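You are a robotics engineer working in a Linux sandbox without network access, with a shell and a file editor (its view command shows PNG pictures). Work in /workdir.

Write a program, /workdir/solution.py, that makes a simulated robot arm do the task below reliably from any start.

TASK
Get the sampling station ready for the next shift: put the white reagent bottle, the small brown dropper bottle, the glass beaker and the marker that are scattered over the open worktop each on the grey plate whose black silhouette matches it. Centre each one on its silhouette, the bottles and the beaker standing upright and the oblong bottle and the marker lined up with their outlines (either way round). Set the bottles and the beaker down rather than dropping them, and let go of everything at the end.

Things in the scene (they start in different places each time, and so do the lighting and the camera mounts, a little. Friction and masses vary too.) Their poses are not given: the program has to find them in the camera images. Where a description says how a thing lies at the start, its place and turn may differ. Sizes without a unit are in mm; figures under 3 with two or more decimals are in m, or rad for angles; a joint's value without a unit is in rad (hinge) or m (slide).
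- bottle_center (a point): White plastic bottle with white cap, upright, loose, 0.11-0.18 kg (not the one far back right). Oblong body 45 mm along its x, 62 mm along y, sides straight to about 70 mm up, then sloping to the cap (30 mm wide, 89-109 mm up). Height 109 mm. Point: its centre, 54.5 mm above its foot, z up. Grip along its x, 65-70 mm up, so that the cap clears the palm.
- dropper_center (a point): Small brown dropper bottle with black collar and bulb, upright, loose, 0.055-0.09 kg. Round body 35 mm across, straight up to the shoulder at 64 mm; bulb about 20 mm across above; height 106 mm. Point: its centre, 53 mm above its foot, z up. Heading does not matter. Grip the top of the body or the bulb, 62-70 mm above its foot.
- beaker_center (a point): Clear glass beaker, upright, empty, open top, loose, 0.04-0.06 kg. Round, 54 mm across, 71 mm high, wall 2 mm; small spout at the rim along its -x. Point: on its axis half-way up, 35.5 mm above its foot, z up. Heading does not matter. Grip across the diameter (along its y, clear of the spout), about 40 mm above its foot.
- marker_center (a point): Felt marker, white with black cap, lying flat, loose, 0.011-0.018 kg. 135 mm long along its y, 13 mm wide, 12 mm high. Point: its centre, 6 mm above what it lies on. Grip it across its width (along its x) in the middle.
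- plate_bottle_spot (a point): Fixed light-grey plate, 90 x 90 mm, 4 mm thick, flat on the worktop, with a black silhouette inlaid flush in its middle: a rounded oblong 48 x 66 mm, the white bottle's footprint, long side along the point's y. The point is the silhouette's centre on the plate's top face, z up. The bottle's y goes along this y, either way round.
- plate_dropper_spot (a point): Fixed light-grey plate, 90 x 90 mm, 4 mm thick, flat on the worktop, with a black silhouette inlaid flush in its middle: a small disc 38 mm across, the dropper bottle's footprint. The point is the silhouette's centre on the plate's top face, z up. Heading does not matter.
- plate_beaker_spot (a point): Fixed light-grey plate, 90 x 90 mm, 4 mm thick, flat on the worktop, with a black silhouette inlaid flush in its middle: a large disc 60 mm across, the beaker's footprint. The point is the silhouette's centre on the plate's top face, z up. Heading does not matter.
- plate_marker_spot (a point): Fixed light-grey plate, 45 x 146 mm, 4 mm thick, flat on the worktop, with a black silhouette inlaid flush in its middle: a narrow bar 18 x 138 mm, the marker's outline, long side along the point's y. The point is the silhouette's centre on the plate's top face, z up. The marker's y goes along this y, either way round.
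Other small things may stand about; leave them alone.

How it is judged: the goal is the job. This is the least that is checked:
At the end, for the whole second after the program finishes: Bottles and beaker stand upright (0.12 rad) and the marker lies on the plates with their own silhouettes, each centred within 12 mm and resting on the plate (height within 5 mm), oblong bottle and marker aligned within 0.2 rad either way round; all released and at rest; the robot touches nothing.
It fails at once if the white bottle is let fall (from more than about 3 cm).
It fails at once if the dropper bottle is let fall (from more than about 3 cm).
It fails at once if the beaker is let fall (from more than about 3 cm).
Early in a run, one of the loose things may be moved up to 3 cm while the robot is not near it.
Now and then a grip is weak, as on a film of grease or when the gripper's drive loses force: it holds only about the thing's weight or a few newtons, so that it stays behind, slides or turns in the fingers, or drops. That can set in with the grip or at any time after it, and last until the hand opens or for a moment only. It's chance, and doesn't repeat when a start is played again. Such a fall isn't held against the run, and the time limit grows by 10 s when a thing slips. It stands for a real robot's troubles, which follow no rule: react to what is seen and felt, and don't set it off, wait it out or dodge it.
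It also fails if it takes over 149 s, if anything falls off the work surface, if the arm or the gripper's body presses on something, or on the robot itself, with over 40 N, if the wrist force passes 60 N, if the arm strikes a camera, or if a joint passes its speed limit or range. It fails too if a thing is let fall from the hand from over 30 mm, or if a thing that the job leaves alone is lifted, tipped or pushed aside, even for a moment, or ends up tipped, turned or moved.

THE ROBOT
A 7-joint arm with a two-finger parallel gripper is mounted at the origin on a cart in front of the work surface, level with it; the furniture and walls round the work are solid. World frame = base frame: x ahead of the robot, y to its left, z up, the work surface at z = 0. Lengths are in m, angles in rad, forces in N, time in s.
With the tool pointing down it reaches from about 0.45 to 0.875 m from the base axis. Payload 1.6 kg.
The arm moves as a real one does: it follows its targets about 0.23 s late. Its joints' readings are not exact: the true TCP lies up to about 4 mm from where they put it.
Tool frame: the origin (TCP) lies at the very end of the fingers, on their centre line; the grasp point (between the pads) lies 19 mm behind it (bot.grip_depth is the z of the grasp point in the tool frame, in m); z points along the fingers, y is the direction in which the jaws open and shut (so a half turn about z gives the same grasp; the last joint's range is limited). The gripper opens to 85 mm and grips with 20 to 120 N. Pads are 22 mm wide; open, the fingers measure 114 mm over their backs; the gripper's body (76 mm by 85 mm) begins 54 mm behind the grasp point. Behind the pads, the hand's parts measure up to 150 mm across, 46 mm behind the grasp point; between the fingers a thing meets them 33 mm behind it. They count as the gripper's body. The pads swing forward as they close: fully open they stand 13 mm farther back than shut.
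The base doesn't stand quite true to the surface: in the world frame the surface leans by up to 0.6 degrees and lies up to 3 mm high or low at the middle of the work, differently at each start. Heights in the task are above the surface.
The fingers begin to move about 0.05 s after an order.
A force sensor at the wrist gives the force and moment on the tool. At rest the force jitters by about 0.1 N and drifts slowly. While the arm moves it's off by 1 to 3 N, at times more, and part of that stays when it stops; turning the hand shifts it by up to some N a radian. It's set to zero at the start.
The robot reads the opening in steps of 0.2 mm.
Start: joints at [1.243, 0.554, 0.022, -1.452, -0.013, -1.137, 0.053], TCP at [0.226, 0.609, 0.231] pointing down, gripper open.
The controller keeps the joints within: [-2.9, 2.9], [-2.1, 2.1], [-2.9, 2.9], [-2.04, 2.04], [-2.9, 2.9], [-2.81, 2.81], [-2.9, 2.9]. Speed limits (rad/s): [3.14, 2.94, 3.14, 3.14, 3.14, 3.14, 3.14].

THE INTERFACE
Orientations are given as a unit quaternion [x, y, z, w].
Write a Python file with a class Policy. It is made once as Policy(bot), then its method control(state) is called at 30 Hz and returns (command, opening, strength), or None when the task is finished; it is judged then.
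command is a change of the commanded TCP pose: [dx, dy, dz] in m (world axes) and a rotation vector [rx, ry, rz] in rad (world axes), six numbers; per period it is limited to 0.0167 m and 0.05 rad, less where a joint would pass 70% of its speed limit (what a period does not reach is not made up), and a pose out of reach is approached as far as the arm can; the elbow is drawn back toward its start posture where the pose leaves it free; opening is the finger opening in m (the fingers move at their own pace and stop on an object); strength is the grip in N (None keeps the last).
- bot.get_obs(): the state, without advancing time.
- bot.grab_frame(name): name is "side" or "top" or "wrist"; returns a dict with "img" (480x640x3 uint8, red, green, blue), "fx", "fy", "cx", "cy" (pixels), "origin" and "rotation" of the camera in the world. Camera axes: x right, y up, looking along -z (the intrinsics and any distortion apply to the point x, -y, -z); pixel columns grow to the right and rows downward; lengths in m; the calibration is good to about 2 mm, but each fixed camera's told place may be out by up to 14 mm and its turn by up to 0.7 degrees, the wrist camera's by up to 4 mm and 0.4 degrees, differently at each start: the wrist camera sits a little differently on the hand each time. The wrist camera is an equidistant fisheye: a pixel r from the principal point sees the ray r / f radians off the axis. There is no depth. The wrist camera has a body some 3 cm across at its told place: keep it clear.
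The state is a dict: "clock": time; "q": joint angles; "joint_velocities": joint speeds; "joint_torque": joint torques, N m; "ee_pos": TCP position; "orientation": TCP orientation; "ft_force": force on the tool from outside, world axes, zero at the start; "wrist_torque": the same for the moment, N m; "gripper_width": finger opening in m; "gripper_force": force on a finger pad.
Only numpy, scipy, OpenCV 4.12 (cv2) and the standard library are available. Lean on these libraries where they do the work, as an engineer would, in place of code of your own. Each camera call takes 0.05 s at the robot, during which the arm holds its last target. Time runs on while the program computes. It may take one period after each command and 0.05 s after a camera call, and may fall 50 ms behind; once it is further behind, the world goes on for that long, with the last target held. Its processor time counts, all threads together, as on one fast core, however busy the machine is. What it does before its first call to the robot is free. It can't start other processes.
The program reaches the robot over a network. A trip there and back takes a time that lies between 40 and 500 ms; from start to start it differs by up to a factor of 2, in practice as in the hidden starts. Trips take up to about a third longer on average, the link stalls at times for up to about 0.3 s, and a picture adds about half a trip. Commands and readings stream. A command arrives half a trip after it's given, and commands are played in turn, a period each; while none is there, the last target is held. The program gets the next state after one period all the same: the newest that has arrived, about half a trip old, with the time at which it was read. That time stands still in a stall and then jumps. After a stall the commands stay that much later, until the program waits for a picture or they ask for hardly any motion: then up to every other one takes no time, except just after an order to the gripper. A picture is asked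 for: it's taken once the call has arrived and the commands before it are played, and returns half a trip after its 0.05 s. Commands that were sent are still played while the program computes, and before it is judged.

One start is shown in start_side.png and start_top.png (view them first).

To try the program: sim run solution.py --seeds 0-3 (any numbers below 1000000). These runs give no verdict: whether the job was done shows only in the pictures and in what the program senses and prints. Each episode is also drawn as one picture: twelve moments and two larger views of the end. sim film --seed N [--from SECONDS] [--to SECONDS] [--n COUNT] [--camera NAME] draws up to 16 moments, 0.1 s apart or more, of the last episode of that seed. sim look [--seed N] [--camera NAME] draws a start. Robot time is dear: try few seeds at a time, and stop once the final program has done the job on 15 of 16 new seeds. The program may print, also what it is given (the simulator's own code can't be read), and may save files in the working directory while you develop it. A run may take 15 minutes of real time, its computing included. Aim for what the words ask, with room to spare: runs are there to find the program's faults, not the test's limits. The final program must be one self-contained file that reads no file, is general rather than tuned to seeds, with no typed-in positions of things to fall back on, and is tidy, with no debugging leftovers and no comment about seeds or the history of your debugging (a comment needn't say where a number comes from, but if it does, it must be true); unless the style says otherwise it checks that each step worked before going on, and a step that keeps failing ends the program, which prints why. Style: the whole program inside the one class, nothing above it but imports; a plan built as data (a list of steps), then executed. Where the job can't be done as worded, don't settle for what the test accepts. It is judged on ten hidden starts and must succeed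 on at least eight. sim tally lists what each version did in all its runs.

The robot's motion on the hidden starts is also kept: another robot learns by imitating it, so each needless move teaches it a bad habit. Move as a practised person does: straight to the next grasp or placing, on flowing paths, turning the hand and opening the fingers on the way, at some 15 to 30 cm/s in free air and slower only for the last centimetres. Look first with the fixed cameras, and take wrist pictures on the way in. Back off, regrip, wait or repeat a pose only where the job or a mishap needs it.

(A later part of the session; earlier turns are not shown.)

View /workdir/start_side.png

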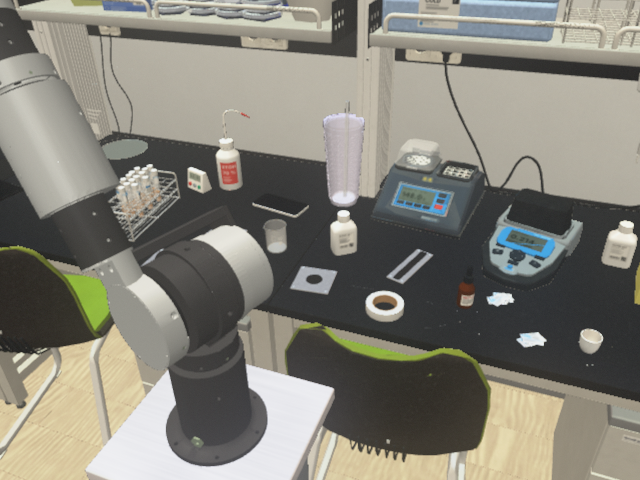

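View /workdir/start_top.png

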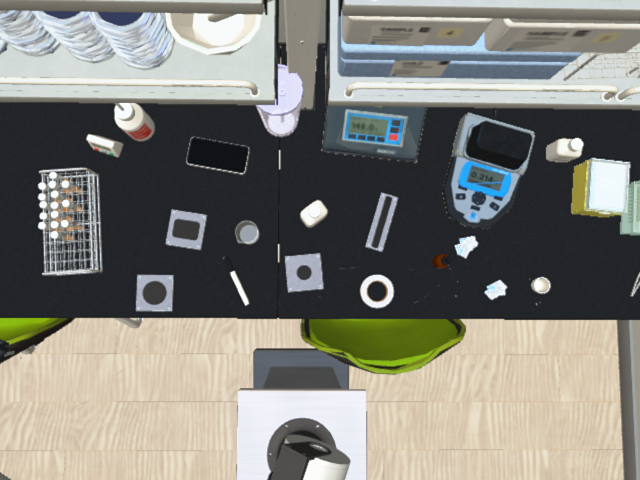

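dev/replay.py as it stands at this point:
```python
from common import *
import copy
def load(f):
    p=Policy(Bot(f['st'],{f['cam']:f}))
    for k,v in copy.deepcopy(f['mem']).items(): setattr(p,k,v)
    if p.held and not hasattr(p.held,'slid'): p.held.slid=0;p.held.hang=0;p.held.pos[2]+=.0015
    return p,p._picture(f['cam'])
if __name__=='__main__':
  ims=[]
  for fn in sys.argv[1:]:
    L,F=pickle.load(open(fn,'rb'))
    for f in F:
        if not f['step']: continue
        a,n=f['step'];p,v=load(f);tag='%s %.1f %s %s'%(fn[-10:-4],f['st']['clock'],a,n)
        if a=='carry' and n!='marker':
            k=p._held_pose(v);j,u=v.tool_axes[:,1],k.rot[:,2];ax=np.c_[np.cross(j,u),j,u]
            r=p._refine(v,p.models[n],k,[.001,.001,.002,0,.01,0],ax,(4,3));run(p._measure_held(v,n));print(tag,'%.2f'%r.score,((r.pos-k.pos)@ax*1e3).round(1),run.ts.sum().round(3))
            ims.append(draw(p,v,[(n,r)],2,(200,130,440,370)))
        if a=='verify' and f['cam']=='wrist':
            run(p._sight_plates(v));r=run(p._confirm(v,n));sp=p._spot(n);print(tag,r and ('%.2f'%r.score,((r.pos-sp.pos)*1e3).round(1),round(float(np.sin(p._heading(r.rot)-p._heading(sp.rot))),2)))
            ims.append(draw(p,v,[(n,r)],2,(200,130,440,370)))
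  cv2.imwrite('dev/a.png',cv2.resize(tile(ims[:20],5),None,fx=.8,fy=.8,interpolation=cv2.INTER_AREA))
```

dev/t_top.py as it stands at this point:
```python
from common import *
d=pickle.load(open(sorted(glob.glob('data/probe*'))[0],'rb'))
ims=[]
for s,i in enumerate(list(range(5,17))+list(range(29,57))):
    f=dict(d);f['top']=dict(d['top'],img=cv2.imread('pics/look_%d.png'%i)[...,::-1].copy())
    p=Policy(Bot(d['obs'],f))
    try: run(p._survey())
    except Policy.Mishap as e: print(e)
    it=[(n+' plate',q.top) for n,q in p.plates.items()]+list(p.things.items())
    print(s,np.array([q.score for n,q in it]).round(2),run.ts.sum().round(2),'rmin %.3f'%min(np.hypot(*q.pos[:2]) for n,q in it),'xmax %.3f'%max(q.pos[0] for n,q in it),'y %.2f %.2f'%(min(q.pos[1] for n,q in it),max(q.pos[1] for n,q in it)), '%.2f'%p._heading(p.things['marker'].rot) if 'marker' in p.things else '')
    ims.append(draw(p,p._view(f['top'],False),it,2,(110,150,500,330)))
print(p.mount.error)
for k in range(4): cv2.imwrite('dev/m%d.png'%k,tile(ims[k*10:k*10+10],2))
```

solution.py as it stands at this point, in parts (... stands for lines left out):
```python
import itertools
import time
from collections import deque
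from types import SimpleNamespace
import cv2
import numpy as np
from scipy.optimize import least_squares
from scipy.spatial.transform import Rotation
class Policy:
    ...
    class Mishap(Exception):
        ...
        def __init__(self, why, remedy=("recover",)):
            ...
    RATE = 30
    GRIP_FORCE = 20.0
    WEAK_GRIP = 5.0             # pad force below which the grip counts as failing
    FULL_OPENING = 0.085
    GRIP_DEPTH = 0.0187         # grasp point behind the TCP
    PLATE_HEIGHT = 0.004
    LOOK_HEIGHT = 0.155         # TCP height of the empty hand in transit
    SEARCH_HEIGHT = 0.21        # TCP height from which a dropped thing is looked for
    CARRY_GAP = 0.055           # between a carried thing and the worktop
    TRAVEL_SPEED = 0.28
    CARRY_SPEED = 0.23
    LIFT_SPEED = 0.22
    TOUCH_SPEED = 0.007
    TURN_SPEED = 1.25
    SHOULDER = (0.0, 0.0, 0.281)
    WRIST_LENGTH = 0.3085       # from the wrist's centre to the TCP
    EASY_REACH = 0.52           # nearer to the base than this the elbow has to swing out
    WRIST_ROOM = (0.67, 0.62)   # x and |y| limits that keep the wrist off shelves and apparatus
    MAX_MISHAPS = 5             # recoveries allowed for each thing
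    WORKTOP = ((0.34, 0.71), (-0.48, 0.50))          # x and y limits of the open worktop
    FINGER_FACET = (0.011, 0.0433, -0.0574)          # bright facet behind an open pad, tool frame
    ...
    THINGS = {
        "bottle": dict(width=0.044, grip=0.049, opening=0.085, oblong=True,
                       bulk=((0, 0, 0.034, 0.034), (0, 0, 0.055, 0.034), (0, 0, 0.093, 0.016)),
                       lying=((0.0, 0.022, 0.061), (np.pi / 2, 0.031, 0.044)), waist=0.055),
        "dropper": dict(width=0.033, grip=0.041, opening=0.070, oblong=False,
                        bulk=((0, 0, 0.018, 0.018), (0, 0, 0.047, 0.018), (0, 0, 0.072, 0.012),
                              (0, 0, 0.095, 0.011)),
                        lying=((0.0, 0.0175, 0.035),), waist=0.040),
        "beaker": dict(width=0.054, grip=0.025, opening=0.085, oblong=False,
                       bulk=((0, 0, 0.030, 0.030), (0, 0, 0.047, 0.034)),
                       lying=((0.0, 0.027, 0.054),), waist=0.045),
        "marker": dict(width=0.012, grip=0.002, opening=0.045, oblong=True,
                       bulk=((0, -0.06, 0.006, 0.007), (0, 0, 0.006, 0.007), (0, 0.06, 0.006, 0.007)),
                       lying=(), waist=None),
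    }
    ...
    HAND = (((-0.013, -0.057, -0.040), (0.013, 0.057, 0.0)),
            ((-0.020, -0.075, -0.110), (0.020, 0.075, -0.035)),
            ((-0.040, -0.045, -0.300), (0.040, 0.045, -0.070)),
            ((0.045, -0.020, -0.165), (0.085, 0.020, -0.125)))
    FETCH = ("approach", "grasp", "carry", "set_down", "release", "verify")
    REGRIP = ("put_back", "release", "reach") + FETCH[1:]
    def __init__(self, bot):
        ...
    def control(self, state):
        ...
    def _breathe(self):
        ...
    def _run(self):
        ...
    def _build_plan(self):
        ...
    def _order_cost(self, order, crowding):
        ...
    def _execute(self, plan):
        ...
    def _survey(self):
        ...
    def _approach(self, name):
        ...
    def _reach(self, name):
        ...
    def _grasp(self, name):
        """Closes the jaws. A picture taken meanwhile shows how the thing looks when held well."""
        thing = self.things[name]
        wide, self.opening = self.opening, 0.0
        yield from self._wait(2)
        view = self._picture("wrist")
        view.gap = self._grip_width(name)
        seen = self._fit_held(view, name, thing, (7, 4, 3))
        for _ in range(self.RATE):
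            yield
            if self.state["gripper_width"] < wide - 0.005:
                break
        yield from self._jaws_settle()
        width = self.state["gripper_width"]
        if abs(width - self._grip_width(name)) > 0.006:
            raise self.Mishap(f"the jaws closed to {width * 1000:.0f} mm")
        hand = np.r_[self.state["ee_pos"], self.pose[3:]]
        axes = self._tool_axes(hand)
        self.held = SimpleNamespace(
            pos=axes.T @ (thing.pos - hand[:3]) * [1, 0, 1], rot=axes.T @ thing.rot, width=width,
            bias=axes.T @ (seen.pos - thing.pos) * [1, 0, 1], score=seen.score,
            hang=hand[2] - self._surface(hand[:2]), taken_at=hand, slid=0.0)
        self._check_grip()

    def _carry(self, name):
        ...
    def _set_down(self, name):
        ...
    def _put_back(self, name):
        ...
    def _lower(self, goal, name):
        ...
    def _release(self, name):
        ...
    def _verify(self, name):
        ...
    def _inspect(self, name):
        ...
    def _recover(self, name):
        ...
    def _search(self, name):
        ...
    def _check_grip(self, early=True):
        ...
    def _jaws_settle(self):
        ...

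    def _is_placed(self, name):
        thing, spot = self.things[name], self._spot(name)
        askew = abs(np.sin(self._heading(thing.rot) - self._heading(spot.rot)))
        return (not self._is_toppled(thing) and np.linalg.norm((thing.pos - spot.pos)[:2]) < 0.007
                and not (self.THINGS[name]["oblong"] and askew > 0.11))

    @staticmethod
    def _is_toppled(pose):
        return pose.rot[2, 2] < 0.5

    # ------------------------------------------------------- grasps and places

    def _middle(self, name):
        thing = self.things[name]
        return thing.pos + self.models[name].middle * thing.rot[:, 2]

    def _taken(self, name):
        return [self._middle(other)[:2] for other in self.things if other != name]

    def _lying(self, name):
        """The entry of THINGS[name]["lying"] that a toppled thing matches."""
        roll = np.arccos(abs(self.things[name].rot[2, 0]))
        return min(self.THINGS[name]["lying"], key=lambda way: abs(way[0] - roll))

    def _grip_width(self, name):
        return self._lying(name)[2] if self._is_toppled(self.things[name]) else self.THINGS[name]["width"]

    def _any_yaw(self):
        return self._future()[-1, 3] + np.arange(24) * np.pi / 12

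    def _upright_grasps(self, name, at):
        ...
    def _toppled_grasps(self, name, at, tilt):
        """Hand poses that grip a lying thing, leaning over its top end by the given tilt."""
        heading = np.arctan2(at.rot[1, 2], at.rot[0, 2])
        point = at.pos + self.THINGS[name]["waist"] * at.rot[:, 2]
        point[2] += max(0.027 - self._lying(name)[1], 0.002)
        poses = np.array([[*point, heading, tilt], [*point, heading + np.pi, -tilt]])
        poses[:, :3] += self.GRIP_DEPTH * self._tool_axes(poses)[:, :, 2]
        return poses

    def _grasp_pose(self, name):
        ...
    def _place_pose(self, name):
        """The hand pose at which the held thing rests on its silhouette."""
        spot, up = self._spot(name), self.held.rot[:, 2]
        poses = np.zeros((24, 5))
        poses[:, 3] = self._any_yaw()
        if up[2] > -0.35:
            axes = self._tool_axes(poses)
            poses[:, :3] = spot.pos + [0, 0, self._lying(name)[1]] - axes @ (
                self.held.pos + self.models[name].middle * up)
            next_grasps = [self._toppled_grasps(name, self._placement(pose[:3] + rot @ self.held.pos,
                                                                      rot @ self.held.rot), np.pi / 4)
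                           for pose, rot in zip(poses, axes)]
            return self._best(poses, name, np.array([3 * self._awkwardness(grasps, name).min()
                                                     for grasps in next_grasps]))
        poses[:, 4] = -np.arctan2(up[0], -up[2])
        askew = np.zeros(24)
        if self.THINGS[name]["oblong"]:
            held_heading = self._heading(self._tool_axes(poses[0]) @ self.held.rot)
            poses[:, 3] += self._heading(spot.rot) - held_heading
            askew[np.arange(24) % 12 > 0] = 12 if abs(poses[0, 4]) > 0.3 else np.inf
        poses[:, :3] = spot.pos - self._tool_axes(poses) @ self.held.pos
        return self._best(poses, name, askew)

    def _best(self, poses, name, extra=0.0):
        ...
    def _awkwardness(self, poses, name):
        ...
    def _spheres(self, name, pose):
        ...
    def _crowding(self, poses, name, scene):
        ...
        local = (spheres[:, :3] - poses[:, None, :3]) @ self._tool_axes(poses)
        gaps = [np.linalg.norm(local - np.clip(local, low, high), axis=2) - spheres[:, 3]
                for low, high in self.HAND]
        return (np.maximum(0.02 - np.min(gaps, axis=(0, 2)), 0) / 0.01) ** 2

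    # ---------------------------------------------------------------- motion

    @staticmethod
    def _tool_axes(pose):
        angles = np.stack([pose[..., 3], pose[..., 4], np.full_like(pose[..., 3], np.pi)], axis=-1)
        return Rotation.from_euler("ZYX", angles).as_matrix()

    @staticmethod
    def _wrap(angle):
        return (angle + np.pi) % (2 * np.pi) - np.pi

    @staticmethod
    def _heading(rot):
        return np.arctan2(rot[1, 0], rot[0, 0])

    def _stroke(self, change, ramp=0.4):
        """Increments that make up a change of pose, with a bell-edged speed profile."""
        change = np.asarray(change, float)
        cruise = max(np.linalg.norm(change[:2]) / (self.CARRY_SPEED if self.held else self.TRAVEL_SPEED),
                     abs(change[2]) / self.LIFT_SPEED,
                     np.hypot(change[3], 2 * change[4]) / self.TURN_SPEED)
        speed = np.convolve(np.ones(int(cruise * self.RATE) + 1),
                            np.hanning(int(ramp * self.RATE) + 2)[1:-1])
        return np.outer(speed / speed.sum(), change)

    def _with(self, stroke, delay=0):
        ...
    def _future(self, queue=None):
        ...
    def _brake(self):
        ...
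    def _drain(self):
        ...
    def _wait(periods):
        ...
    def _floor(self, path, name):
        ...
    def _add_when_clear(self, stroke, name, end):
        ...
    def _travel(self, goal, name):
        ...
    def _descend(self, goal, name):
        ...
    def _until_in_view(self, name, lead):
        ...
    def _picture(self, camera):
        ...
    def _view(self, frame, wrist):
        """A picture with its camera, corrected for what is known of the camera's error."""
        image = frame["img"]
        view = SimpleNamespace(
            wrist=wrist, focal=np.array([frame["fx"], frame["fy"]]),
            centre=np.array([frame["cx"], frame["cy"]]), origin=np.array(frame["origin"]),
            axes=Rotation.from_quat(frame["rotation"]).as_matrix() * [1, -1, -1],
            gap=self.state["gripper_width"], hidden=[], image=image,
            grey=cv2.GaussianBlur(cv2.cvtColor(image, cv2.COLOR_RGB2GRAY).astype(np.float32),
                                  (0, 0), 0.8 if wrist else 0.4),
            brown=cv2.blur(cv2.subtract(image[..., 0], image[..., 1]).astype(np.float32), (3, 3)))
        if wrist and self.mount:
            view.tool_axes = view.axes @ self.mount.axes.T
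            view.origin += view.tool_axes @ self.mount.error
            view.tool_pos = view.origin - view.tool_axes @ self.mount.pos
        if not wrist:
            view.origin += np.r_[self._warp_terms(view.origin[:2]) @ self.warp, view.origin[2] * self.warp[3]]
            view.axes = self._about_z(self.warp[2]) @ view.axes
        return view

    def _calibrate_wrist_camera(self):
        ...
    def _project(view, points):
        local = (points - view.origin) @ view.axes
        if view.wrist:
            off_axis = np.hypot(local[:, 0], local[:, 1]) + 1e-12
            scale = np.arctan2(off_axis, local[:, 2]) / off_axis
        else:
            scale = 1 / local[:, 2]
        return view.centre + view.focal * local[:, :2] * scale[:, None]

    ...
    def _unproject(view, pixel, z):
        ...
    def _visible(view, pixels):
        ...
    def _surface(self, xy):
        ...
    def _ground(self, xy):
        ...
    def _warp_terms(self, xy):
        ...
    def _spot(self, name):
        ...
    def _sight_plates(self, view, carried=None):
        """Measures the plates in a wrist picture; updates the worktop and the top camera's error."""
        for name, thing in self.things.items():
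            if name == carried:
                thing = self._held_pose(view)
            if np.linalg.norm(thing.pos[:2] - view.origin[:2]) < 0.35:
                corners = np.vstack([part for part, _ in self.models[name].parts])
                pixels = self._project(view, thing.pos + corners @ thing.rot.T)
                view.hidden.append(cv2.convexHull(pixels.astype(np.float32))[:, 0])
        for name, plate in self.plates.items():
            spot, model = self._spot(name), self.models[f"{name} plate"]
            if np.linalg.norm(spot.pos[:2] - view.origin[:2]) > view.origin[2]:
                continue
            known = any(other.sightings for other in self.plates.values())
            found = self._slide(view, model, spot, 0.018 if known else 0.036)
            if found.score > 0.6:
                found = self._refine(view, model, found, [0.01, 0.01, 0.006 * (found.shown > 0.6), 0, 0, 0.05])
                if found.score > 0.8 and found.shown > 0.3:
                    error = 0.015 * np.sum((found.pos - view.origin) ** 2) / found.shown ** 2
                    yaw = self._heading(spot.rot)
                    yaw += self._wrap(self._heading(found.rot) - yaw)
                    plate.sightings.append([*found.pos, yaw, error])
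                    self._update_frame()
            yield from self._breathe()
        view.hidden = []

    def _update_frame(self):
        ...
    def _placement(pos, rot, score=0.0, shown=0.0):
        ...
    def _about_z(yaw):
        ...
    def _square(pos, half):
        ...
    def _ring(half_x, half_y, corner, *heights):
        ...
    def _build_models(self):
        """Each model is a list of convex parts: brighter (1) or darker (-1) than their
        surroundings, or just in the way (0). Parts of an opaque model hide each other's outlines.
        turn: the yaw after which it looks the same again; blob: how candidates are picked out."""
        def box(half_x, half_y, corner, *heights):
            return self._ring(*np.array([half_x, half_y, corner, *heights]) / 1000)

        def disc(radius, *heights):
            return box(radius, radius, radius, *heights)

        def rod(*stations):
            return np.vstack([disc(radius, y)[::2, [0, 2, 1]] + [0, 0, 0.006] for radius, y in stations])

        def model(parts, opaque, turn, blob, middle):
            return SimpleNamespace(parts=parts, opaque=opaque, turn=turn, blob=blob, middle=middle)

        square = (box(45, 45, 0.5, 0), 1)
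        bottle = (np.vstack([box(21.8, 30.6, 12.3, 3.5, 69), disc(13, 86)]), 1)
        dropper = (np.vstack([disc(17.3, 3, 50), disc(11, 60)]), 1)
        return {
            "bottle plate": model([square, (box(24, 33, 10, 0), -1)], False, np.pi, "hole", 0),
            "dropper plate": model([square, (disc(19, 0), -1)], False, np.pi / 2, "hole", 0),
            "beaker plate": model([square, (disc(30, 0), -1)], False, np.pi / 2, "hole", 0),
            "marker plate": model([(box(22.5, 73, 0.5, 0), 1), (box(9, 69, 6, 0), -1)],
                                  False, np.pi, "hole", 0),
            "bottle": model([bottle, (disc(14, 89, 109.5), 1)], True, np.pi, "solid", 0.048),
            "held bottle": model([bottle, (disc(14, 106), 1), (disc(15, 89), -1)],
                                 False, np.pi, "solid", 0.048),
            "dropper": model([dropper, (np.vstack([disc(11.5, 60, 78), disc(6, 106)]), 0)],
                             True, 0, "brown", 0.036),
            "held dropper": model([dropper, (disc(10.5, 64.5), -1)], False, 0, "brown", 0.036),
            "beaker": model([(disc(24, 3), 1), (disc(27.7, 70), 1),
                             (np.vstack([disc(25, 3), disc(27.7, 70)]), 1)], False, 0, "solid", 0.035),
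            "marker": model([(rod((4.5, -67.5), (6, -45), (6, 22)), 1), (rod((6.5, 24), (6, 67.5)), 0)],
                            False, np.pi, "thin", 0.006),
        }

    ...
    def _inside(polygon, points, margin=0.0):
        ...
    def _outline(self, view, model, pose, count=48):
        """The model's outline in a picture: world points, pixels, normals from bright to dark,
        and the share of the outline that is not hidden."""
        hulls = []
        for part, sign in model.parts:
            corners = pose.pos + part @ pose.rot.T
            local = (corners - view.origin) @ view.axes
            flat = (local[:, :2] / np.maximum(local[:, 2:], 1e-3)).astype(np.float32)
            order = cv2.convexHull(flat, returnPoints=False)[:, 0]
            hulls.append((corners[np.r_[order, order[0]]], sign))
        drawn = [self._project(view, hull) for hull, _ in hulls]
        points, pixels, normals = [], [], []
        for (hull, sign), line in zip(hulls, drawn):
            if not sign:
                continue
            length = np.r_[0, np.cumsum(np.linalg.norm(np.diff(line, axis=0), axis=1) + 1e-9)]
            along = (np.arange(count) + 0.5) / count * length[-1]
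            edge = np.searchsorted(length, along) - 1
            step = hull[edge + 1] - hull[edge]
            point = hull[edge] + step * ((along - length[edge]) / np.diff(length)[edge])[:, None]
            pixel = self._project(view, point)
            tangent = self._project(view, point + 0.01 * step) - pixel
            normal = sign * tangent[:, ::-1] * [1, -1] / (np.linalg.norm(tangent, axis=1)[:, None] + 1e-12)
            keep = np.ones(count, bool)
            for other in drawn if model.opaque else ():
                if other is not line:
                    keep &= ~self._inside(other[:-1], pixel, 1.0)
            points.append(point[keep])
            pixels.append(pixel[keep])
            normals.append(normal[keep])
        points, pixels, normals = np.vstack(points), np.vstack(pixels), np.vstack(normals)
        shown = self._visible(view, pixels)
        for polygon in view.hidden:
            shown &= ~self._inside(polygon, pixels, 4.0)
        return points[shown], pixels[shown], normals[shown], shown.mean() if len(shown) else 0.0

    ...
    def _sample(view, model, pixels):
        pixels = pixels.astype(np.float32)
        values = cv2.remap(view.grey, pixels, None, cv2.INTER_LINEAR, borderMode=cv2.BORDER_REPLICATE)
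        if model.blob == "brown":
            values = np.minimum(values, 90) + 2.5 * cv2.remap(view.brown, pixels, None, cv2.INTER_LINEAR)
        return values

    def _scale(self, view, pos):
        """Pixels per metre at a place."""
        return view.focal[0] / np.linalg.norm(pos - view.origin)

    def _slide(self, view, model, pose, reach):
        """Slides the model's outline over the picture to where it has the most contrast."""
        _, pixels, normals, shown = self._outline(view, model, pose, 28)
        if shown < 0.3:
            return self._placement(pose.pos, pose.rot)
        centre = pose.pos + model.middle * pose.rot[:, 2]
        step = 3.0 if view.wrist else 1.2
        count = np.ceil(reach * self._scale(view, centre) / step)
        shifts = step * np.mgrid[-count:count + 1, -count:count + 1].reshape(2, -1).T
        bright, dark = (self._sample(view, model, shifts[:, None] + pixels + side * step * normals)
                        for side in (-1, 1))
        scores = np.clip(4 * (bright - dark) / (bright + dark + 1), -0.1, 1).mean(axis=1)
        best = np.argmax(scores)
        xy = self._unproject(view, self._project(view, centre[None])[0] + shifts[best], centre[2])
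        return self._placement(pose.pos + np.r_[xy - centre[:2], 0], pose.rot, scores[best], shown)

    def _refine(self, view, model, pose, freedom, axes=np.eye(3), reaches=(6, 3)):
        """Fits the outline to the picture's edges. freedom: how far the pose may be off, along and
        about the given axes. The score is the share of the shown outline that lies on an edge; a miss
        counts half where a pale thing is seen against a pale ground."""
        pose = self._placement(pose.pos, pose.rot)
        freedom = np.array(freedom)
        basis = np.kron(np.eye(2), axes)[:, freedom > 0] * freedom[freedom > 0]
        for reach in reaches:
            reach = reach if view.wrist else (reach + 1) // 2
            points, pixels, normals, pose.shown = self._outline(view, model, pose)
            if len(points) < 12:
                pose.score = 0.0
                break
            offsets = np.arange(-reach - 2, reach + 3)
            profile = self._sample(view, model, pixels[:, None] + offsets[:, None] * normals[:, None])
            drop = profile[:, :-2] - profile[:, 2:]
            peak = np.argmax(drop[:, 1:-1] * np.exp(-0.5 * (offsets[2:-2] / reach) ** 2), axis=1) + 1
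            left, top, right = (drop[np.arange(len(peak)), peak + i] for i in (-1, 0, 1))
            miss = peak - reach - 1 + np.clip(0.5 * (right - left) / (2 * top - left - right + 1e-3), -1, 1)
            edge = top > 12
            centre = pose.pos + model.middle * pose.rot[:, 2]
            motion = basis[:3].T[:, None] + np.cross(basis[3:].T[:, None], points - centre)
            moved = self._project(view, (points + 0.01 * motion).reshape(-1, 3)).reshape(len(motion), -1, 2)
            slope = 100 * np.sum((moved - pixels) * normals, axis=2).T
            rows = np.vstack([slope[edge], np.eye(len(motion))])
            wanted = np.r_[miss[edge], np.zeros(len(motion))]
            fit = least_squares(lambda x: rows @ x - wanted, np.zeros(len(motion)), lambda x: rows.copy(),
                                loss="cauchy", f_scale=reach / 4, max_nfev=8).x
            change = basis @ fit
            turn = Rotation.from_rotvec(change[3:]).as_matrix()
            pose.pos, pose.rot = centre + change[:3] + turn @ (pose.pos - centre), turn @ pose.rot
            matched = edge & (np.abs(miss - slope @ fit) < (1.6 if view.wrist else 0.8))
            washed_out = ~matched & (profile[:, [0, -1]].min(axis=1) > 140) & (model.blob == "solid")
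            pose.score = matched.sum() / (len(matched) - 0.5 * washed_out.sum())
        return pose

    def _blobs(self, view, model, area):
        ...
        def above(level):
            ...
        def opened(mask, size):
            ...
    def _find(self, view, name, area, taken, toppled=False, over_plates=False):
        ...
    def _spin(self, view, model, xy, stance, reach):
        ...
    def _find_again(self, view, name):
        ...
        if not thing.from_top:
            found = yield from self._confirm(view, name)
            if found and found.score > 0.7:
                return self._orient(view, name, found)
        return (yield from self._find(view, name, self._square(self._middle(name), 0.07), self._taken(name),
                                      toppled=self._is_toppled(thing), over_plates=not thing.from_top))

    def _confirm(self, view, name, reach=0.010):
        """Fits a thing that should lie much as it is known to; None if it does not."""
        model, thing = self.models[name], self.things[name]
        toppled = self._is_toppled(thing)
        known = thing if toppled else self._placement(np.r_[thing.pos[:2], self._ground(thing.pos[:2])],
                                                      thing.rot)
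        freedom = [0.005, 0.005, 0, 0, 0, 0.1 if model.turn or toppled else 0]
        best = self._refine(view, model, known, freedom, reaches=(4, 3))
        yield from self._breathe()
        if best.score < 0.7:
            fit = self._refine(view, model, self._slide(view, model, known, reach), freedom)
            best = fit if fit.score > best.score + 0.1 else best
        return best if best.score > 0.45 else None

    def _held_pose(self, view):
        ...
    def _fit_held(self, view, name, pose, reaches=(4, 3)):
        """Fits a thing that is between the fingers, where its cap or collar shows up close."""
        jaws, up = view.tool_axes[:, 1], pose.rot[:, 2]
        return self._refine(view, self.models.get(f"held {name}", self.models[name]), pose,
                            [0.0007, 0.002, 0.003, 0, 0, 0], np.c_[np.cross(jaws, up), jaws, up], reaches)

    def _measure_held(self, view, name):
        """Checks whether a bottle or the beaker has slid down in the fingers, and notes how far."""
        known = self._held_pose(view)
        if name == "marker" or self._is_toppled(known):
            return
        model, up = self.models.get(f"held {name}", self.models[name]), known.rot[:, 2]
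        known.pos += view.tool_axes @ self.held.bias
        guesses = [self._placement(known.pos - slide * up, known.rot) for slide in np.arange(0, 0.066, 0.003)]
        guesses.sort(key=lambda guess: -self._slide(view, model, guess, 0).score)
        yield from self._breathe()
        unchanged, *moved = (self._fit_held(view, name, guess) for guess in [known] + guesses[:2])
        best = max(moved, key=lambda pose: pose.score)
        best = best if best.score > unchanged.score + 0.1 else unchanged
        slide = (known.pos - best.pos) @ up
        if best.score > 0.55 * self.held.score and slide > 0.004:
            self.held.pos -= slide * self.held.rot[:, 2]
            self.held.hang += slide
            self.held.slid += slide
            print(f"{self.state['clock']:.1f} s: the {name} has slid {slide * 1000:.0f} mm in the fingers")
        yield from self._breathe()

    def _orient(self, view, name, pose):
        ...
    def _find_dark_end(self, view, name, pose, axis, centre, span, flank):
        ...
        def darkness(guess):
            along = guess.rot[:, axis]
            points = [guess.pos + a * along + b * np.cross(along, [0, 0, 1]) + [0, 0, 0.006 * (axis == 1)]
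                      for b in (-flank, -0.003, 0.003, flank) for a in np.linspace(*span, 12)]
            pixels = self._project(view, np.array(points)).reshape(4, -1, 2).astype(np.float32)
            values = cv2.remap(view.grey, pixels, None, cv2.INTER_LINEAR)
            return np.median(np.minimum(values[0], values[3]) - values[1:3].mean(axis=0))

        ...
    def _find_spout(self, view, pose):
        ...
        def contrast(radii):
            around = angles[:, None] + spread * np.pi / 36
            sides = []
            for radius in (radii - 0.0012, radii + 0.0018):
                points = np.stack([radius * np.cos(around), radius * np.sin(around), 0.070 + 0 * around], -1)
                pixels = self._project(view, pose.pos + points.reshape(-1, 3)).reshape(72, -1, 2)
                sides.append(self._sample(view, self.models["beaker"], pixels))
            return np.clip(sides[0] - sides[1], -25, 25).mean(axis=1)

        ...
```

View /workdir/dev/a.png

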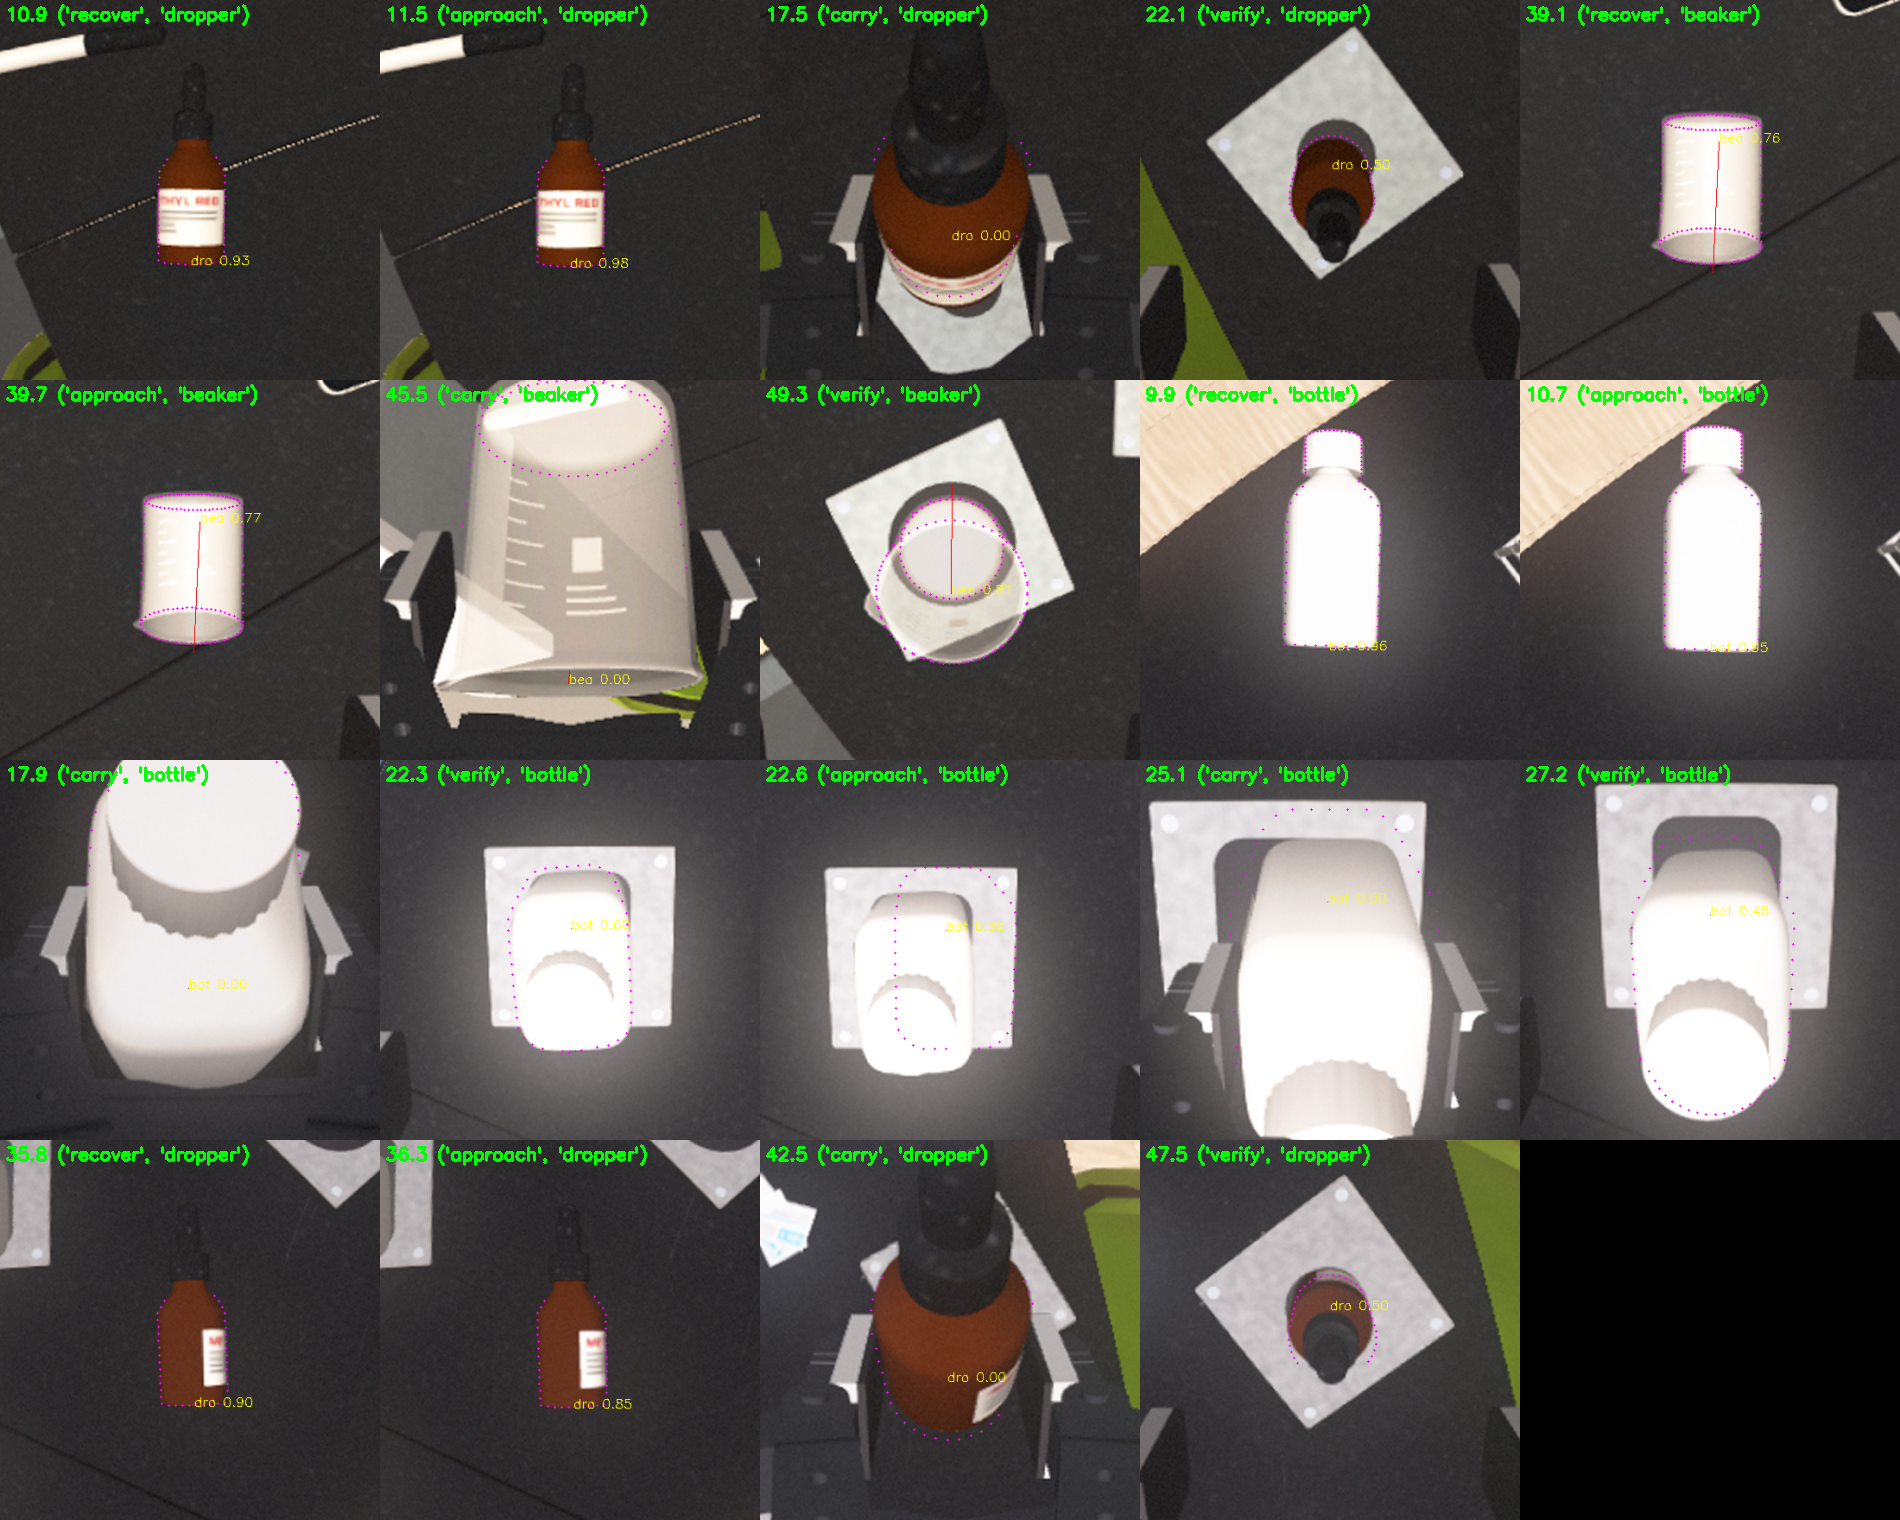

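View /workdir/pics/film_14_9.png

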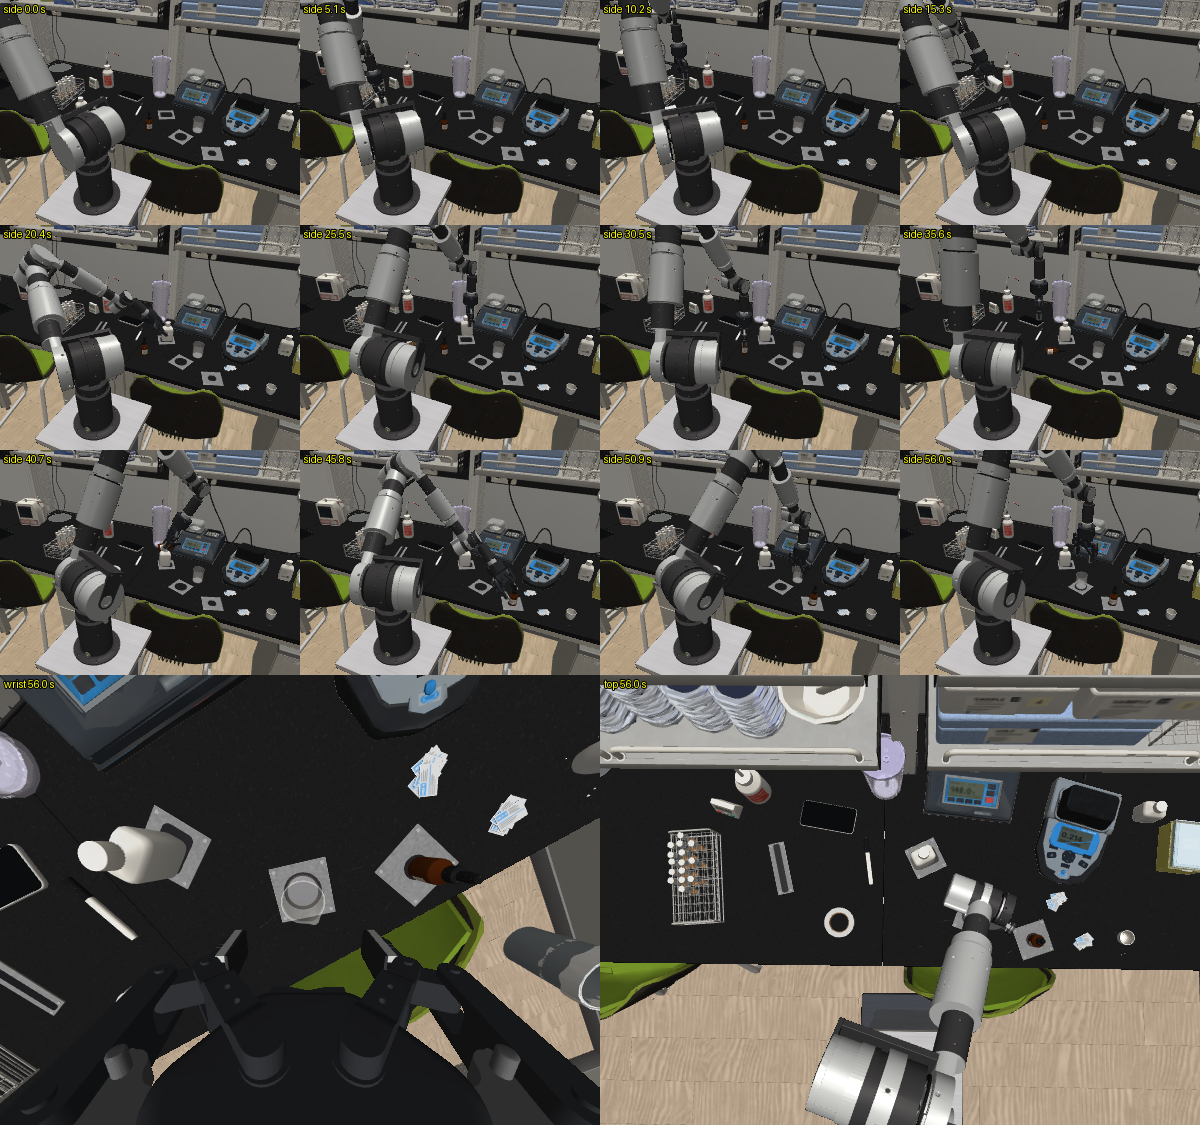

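```bash
cd /workdir; python3 - <<'E'
s=open('solution.py').read()
def rep(a,b):
    global s
    assert a in s,a
    s=s.replace(a,b)
def between(a,b,new):
    global s
    i=s.index(a);j=s.index(b,i);s=s[:i]+new+s[j:]
rep('''        turn: the yaw after which it looks the same again; blob: how candidates are picked out."""''',
'''        turn: the yaw after which it looks the same again; blob: how candidates are picked out;
        middle: height of its blob's centre; rims: (radius, height, sign) of circular edges inside
        the outline, which show from close by on the side that faces the camera."""''')
rep('''        def model(parts, opaque, turn, blob, middle):
            return SimpleNamespace(parts=parts, opaque=opaque, turn=turn, blob=blob, middle=middle)''','''        def model(parts, opaque, turn, blob, middle, rims=()):
            return SimpleNamespace(parts=parts, opaque=opaque, turn=turn, blob=blob, middle=middle, rims=rims)''')
between('''            "bottle": model(''','''            "beaker": model(''','''            "bottle": model([bottle, (disc(14, 89, 109), 1)], True, np.pi, "solid", 0.048,
                            ((0.014, 0.106, 1), (0.015, 0.089, -1))),
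            "dropper": model([dropper, (np.vstack([disc(11, 64, 78), disc(6, 106)]), 0)],
                             True, 0, "brown", 0.036, ((0.0105, 0.0645, -1),)),
''')
rep("disc(17.3, 3, 50), disc(11, 60)","disc(17.3, 2, 50), disc(10, 62)")
rep('self.models.get(f"held {name}", self.models[name])','self.models[name]')
rep('''        points, pixels, normals = np.vstack(points)''','''        for radius, height, sign in model.rims if view.wrist and not self._is_toppled(pose) else ():
            outward = self._ring(1, 1, 1, 0) @ pose.rot.T
            point = pose.pos + height * pose.rot[:, 2] + radius * outward
            sight = view.origin - point
            keep = np.sum(sight * outward, axis=1) > 0.07 * np.linalg.norm(sight, axis=1)
            pixel = self._project(view, point)
            normal = sign * (self._project(view, point + 0.001 * outward) - pixel)
            points.append(point[keep])
            pixels.append(pixel[keep])
            normals.append((normal / np.linalg.norm(normal, axis=1)[:, None])[keep])
        points, pixels, normals = np.vstack(points)''')
between('''    @staticmethod
    def _sample(''','''    def _scale(''','''    @staticmethod
    def _sample(image, pixels):
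        return cv2.remap(image, pixels.astype(np.float32), None, cv2.INTER_LINEAR,
                         borderMode=cv2.BORDER_REPLICATE)

    def _contrast(self, view, model, pixels, across):
        """How strongly the picture shows the model's edge at each pixel, looking across it."""
        bright, dark = self._sample(view.grey, pixels - across), self._sample(view.grey, pixels + across)
        step = bright - dark
        if model.blob == "hole":
            return step
        if model.blob == "solid":       # a shaded side can be darker than a plate behind it
            step = np.where(np.minimum(bright, dark) > 130, np.abs(step), step)
        if model.blob == "brown":
            step = 50 * np.tanh(np.abs(step) / 70) + 2 * (self._sample(view.brown, pixels - across)
                                                          - self._sample(view.brown, pixels + across))
        return step * self._sample(view.off_plate_edges, pixels)

''')
between('''        bright, dark = (self._sample(view, model, shifts''','''        best = np.argmax(scores)''','''        contrast = self._contrast(view, model, shifts[:, None] + pixels, step * normals)
        scores = np.clip((contrast - 8) / 28, 0, 1).mean(axis=1)
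''')
between('''            offsets = np.arange(-reach - 2''','''            left, top, right''','''            offsets = np.arange(-reach - 1, reach + 2)
            drop = self._contrast(view, model, pixels[:, None] + offsets[:, None] * normals[:, None],
                                  normals[:, None])
            peak = np.argmax(drop[:, 1:-1] * np.exp(-0.5 * (offsets[1:-1] / reach) ** 2), axis=1) + 1
''')
between('''            matched = edge &''','''        return pose''','''            pose.score = np.mean(edge & (np.abs(miss - slope @ fit) < (1.7 if view.wrist else 0.8)))
''')
rep('''lies on an edge; a miss
        counts half where a pale thing is seen against a pale ground."""''','''lies on an edge."""''')
rep('''            pixels = self._project(view, np.array(points)).reshape(4, -1, 2).astype(np.float32)
            values = cv2.remap(view.grey, pixels, None, cv2.INTER_LINEAR)
''','''            values = self._sample(view.grey, self._project(view, np.array(points)).reshape(4, -1, 2))
''')
rep('self._sample(view, self.models["beaker"], pixels)','self._sample(view.grey, pixels)')
rep('''        return view

    def _calibrate''','''        self._mask_plate_edges(view)
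        return view

    def _mask_plate_edges(self, view):
        """Marks where the plates' outer edges lie, so that they are not taken for a thing's."""
        view.off_plate_edges = np.ones(view.grey.shape, np.float32)
        for name, plate in self.plates.items():
            if plate.sightings or not view.wrist:
                spot = self._spot(name)
                corners = self.models[f"{name} plate"].parts[0][0][4::8]
                border = np.linspace(corners, np.roll(corners, -1, axis=0), 5, axis=1).reshape(-1, 3)
                pixels = self._project(view, spot.pos + border @ spot.rot.T).round().astype(np.int32)
                cv2.polylines(view.off_plate_edges, [pixels], True, 0, 7 if view.wrist else 2)

    def _calibrate''')
rep('''        view.hidden = []
''','''        view.hidden = []
        self._mask_plate_edges(view)
''')
between('''        thing = self.things[name]
        if not thing.from_top:''','''    def _confirm(''','''        thing, same = self.things[name], None
        if not thing.from_top:
            same = yield from self._confirm(view, name)
        if same is None or same.score < 0.7:
            found = yield from self._find(view, name, self._square(self._middle(name), 0.07), self._taken(name),
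                                          toppled=self._is_toppled(thing), over_plates=not thing.from_top)
            if same is None or (found and found.score > same.score + 0.15):
                return found
        return self._orient(view, name, same)

''')
open('solution.py','w').write(s)
s=open('dev/replay.py').read().replace("    return p,","    if p.held and not hasattr(p.held,'bias'): p.held.bias=np.zeros(3);p.held.score=.8\n    return p,");open('dev/replay.py','w').write(s)
E
cat > dev/t_all.py <<'E'
from replay import *
import io,contextlib,collections
S=collections.defaultdict(list);ims=[]
for fn in sorted(glob.glob('old/run*')+glob.glob('data/run*')):
    L,F=pickle.load(open(fn,'rb'))
    for f,g in zip(F,F[1:]+F[-1:]):
        if not f['step'] or f['cam']!='wrist': continue
        a,n=f['step'];p,v=load(f);tag='%s %.1f'%(fn[-10:-4],f['st']['clock'])
        if '678422' in fn and f['st']['clock']>26 or '215103' in fn and f['st']['clock']>23: continue
        if a=='approach':
            run(p._sight_plates(v));r=run(p._find_again(v,n));ref=g['mem']['things'][n]
            S[a,n].append('%.2f'%r.score+('' if np.linalg.norm(r.pos-ref.pos)<.004 else '!%s %.0f'%(tag,1e3*np.linalg.norm(r.pos-ref.pos))) if r else 'NONE '+tag)
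        if a=='verify':
            run(p._sight_plates(v));r=run(p._confirm(v,n));sp=p._spot(n)
            S[a,n].append('%.2f/%.0f'%(r.score,1e3*np.linalg.norm(r.pos-sp.pos))+('/%.2f'%abs(np.sin(p._heading(r.rot)-p._heading(sp.rot))) if n=='bottle' else '') if r else 'NONE '+tag)
            if n=='bottle' and r:
                c=p._project(v,r.pos[None]+[0,0,.04])[0].astype(int);ims.append(cv2.resize(draw(p,v,[(n,r)],2,(c[0]-110,c[1]-110,c[0]+110,c[1]+110)),(380,380),interpolation=cv2.INTER_AREA))
            q=run(p._find(v,n,p._square(sp.pos,.07),p._taken(n),True,True))
            S['blind',n].append('%.2f/%.0f%s'%(q.score,1e3*np.linalg.norm(q.pos-sp.pos),'T'*int(p._is_toppled(q))) if q else 'NONE')
            S['blindtime',n].append('%.1f'%run.ts.sum())
        if a=='recover' and not p.held:
            r=run(p._find(v,n,np.clip(p._square(p._middle(n),.2),*np.transpose(p.WORKTOP)),p._taken(n),True,True));S[a,n].append('%.2f/%.0f'%(r.score,1e3*np.linalg.norm(r.pos-g['mem']['things'][n].pos)) if r else 'NONE')
for k in sorted(S): print(k,*S[k])
cv2.imwrite('dev/a.png',tile(ims[:15],5))
E
python3 dev/t_all.py; python3 dev/t_top.py | cut -c1-50
```

View /workdir/dev/a.png

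```text
('approach', 'beaker') 0.86 0.69 0.93 0.83 0.86 0.91 0.89 0.88 0.89 0.85 0.92 0.90
('approach', 'bottle') 0.75 0.93 0.97 0.53!970805 22.6 18 0.99 0.86 0.93 0.89 0.97 0.92 0.84 0.88 0.82
('approach', 'dropper') 1.00 0.93 0.94 0.82 1.00 1.00 1.00 0.98 1.00 0.94 0.96 0.96 0.90
('approach', 'marker') 1.00 1.00 1.00 1.00 1.00 1.00 1.00 1.00 0.98
('blind', 'beaker') 0.68/2 0.54/1 0.70/1 0.74/2 0.64/1 0.65/3 0.81/4 0.89/3 0.77/0 0.69/1
('blind', 'bottle') 0.66/2 0.56/6 NONE 0.71/0 0.81/1 0.72/1 0.72/1 0.80/23 0.69/1 0.68/2 0.77/3
('blind', 'dropper') 0.96/6 0.85/3 0.82/1 0.81/1 0.82/2 0.92/1 0.83/2 0.84/2 0.90/2 0.85/3 0.81/2
('blind', 'marker') 0.96/3 0.88/2 0.92/1 0.94/2 0.98/3 0.94/2 0.94/1 0.94/4
('blindtime', 'beaker') 0.5 0.7 0.7 0.7 0.7 0.8 0.1 0.1 0.7 0.7
('blindtime', 'bottle') 1.4 0.9 1.2 1.3 0.2 1.3 1.4 0.2 1.3 1.3 1.3
('blindtime', 'dropper') 0.1 0.0 0.4 0.0 0.0 0.0 0.0 0.0 0.0 0.0 0.0
('blindtime', 'marker') 0.2 0.2 0.0 0.0 0.0 0.2 0.0 0.0
('recover', 'beaker') 0.70/74
('recover', 'bottle') 0.99/1 0.88/0
('recover', 'dropper') 0.93/1 0.86/1
('verify', 'beaker') 0.65/2 0.51/0 0.70/1 0.75/2 0.64/1 0.65/3 0.78/4 0.88/3 0.80/0 0.76/1
('verify', 'bottle') 0.66/2/0.11 0.51/6/0.01 NONE 970805 27.2 0.68/0/0.01 0.81/1/0.02 0.73/1/0.03 0.71/1/0.01 NONE 678422 23.9 0.69/1/0.00 0.68/2/0.01 0.73/3/0.03
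('verify', 'dropper') 0.98/6 0.89/3 0.80/1 0.80/1 0.82/2 0.94/1 0.83/2 0.84/2 0.90/2 0.82/3 0.81/2
('verify', 'marker') 0.96/3 0.94/0 0.90/1 0.94/2 0.96/3 0.94/2 0.94/1 0.94/4
0 [1.   1.   1.   1.   1.   1.   0.74 1.  ] 0.29 r
1 [1.   1.   1.   0.99 1.   0.72 0.79 1.  ] 0.29 r
2 [1.   1.   0.99 0.93 0.95 0.69 0.82 1.  ] 0.29 r
3 [1.   1.   1.   0.93 0.9  0.7  0.78 1.  ] 0.52 r
4 [1.   1.   1.   1.   0.83 0.9  0.81 1.  ] 0.36 r
5 [1.   1.   1.   0.86 0.78 0.76 0.82 1.  ] 0.36 r
6 [1.   1.   1.   0.94 1.   0.89 0.85 1.  ] 0.34 r
7 [1.   1.   1.   1.   0.96 0.82 0.69 1.  ] 0.36 r
8 [1.   1.   1.   0.96 1.   0.68 0.78 1.  ] 0.31 r
9 [0.99 1.   1.   0.89 0.95 1.   0.73 1.  ] 0.38 r
10 [0.99 1.   1.   0.89 0.9  1.   0.82 1.  ] 0.46 
11 [1.   1.   1.   0.96 0.81 1.   0.56 1.  ] 0.41 
12 [1.   1.   0.97 0.88 0.98 1.   0.81 1.  ] 0.31 
13 [1.   1.   1.   0.98 1.   0.79 0.85 1.  ] 0.29 
14 [1.   1.   1.   0.97 1.   0.77 0.69 1.  ] 0.51 
15 [1.   1.   1.   0.96 0.83 0.81 0.71 1.  ] 0.56 
16 [0.97 1.   1.   0.89 0.71 0.71 0.83 1.  ] 0.56 
17 [1.   1.   1.   1.   0.83 0.75 0.82 1.  ] 0.5 r
18 [0.95 1.   1.   0.88 0.62 0.67 0.77 1.  ] 0.32 
19 [1.   0.97 0.88 0.88 0.69 0.72 0.76 1.  ] 0.3 r
20 [1.   1.   1.   0.95 1.   0.95 0.69 1.  ] 0.28 
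21 [1.   0.99 1.   0.94 0.94 0.7  0.78 1.  ] 0.32 
22 [1.   0.99 0.99 0.93 1.   0.81 0.88 1.  ] 0.33 
23 [1.   1.   0.98 0.92 1.   0.96 0.76 1.  ] 0.31 
24 [1.   1.   1.   0.96 0.98 0.71 0.9  1.  ] 0.32 
25 [1.   1.   0.98 0.93 1.   0.89 0.78 1.  ] 0.34 
26 [0.99 1.   1.   0.94 0.85 0.71 0.73 1.  ] 0.29 
27 [0.98 0.84 1.   0.88 1.   0.81 0.81 1.  ] 0.3 r
28 [1.   1.   1.   1.   0.82 0.77 0.72 1.  ] 0.33 
29 [1.   1.   1.   0.96 0.96 0.72 0.84 1.  ] 0.59 
30 [1.   0.98 1.   0.93 1.   0.83 0.71 1.  ] 0.64 
31 [1.   1.   0.99 0.95 0.77 0.75 0.67 1.  ] 0.62 
32 [1.   1.   1.   0.95 1.   0.74 0.82 1.  ] 0.56 
33 [1.   1.   1.   0.99 0.98 0.8  0.81 1.  ] 0.59 
34 [1.   1.   1.   0.97 0.91 0.92 0.83 1.  ] 0.6 r
35 [1.   1.   1.   0.96 0.91 0.76 0.87 1.  ] 0.57 
36 [1.   1.   1.   0.96 1.   0.76 0.69 1.  ] 0.54 
37 [1.   1.   1.   0.96 0.81 0.84 0.81 1.  ] 0.51 
38 [1.   1.   1.   1.   0.98 0.78 0.72 1.  ] 0.51 
39 [1.   1.   1.   0.89 0.81 0.72 0.84 1.  ] 0.53 
[ 0.0008  0.002  -0.0002]
```

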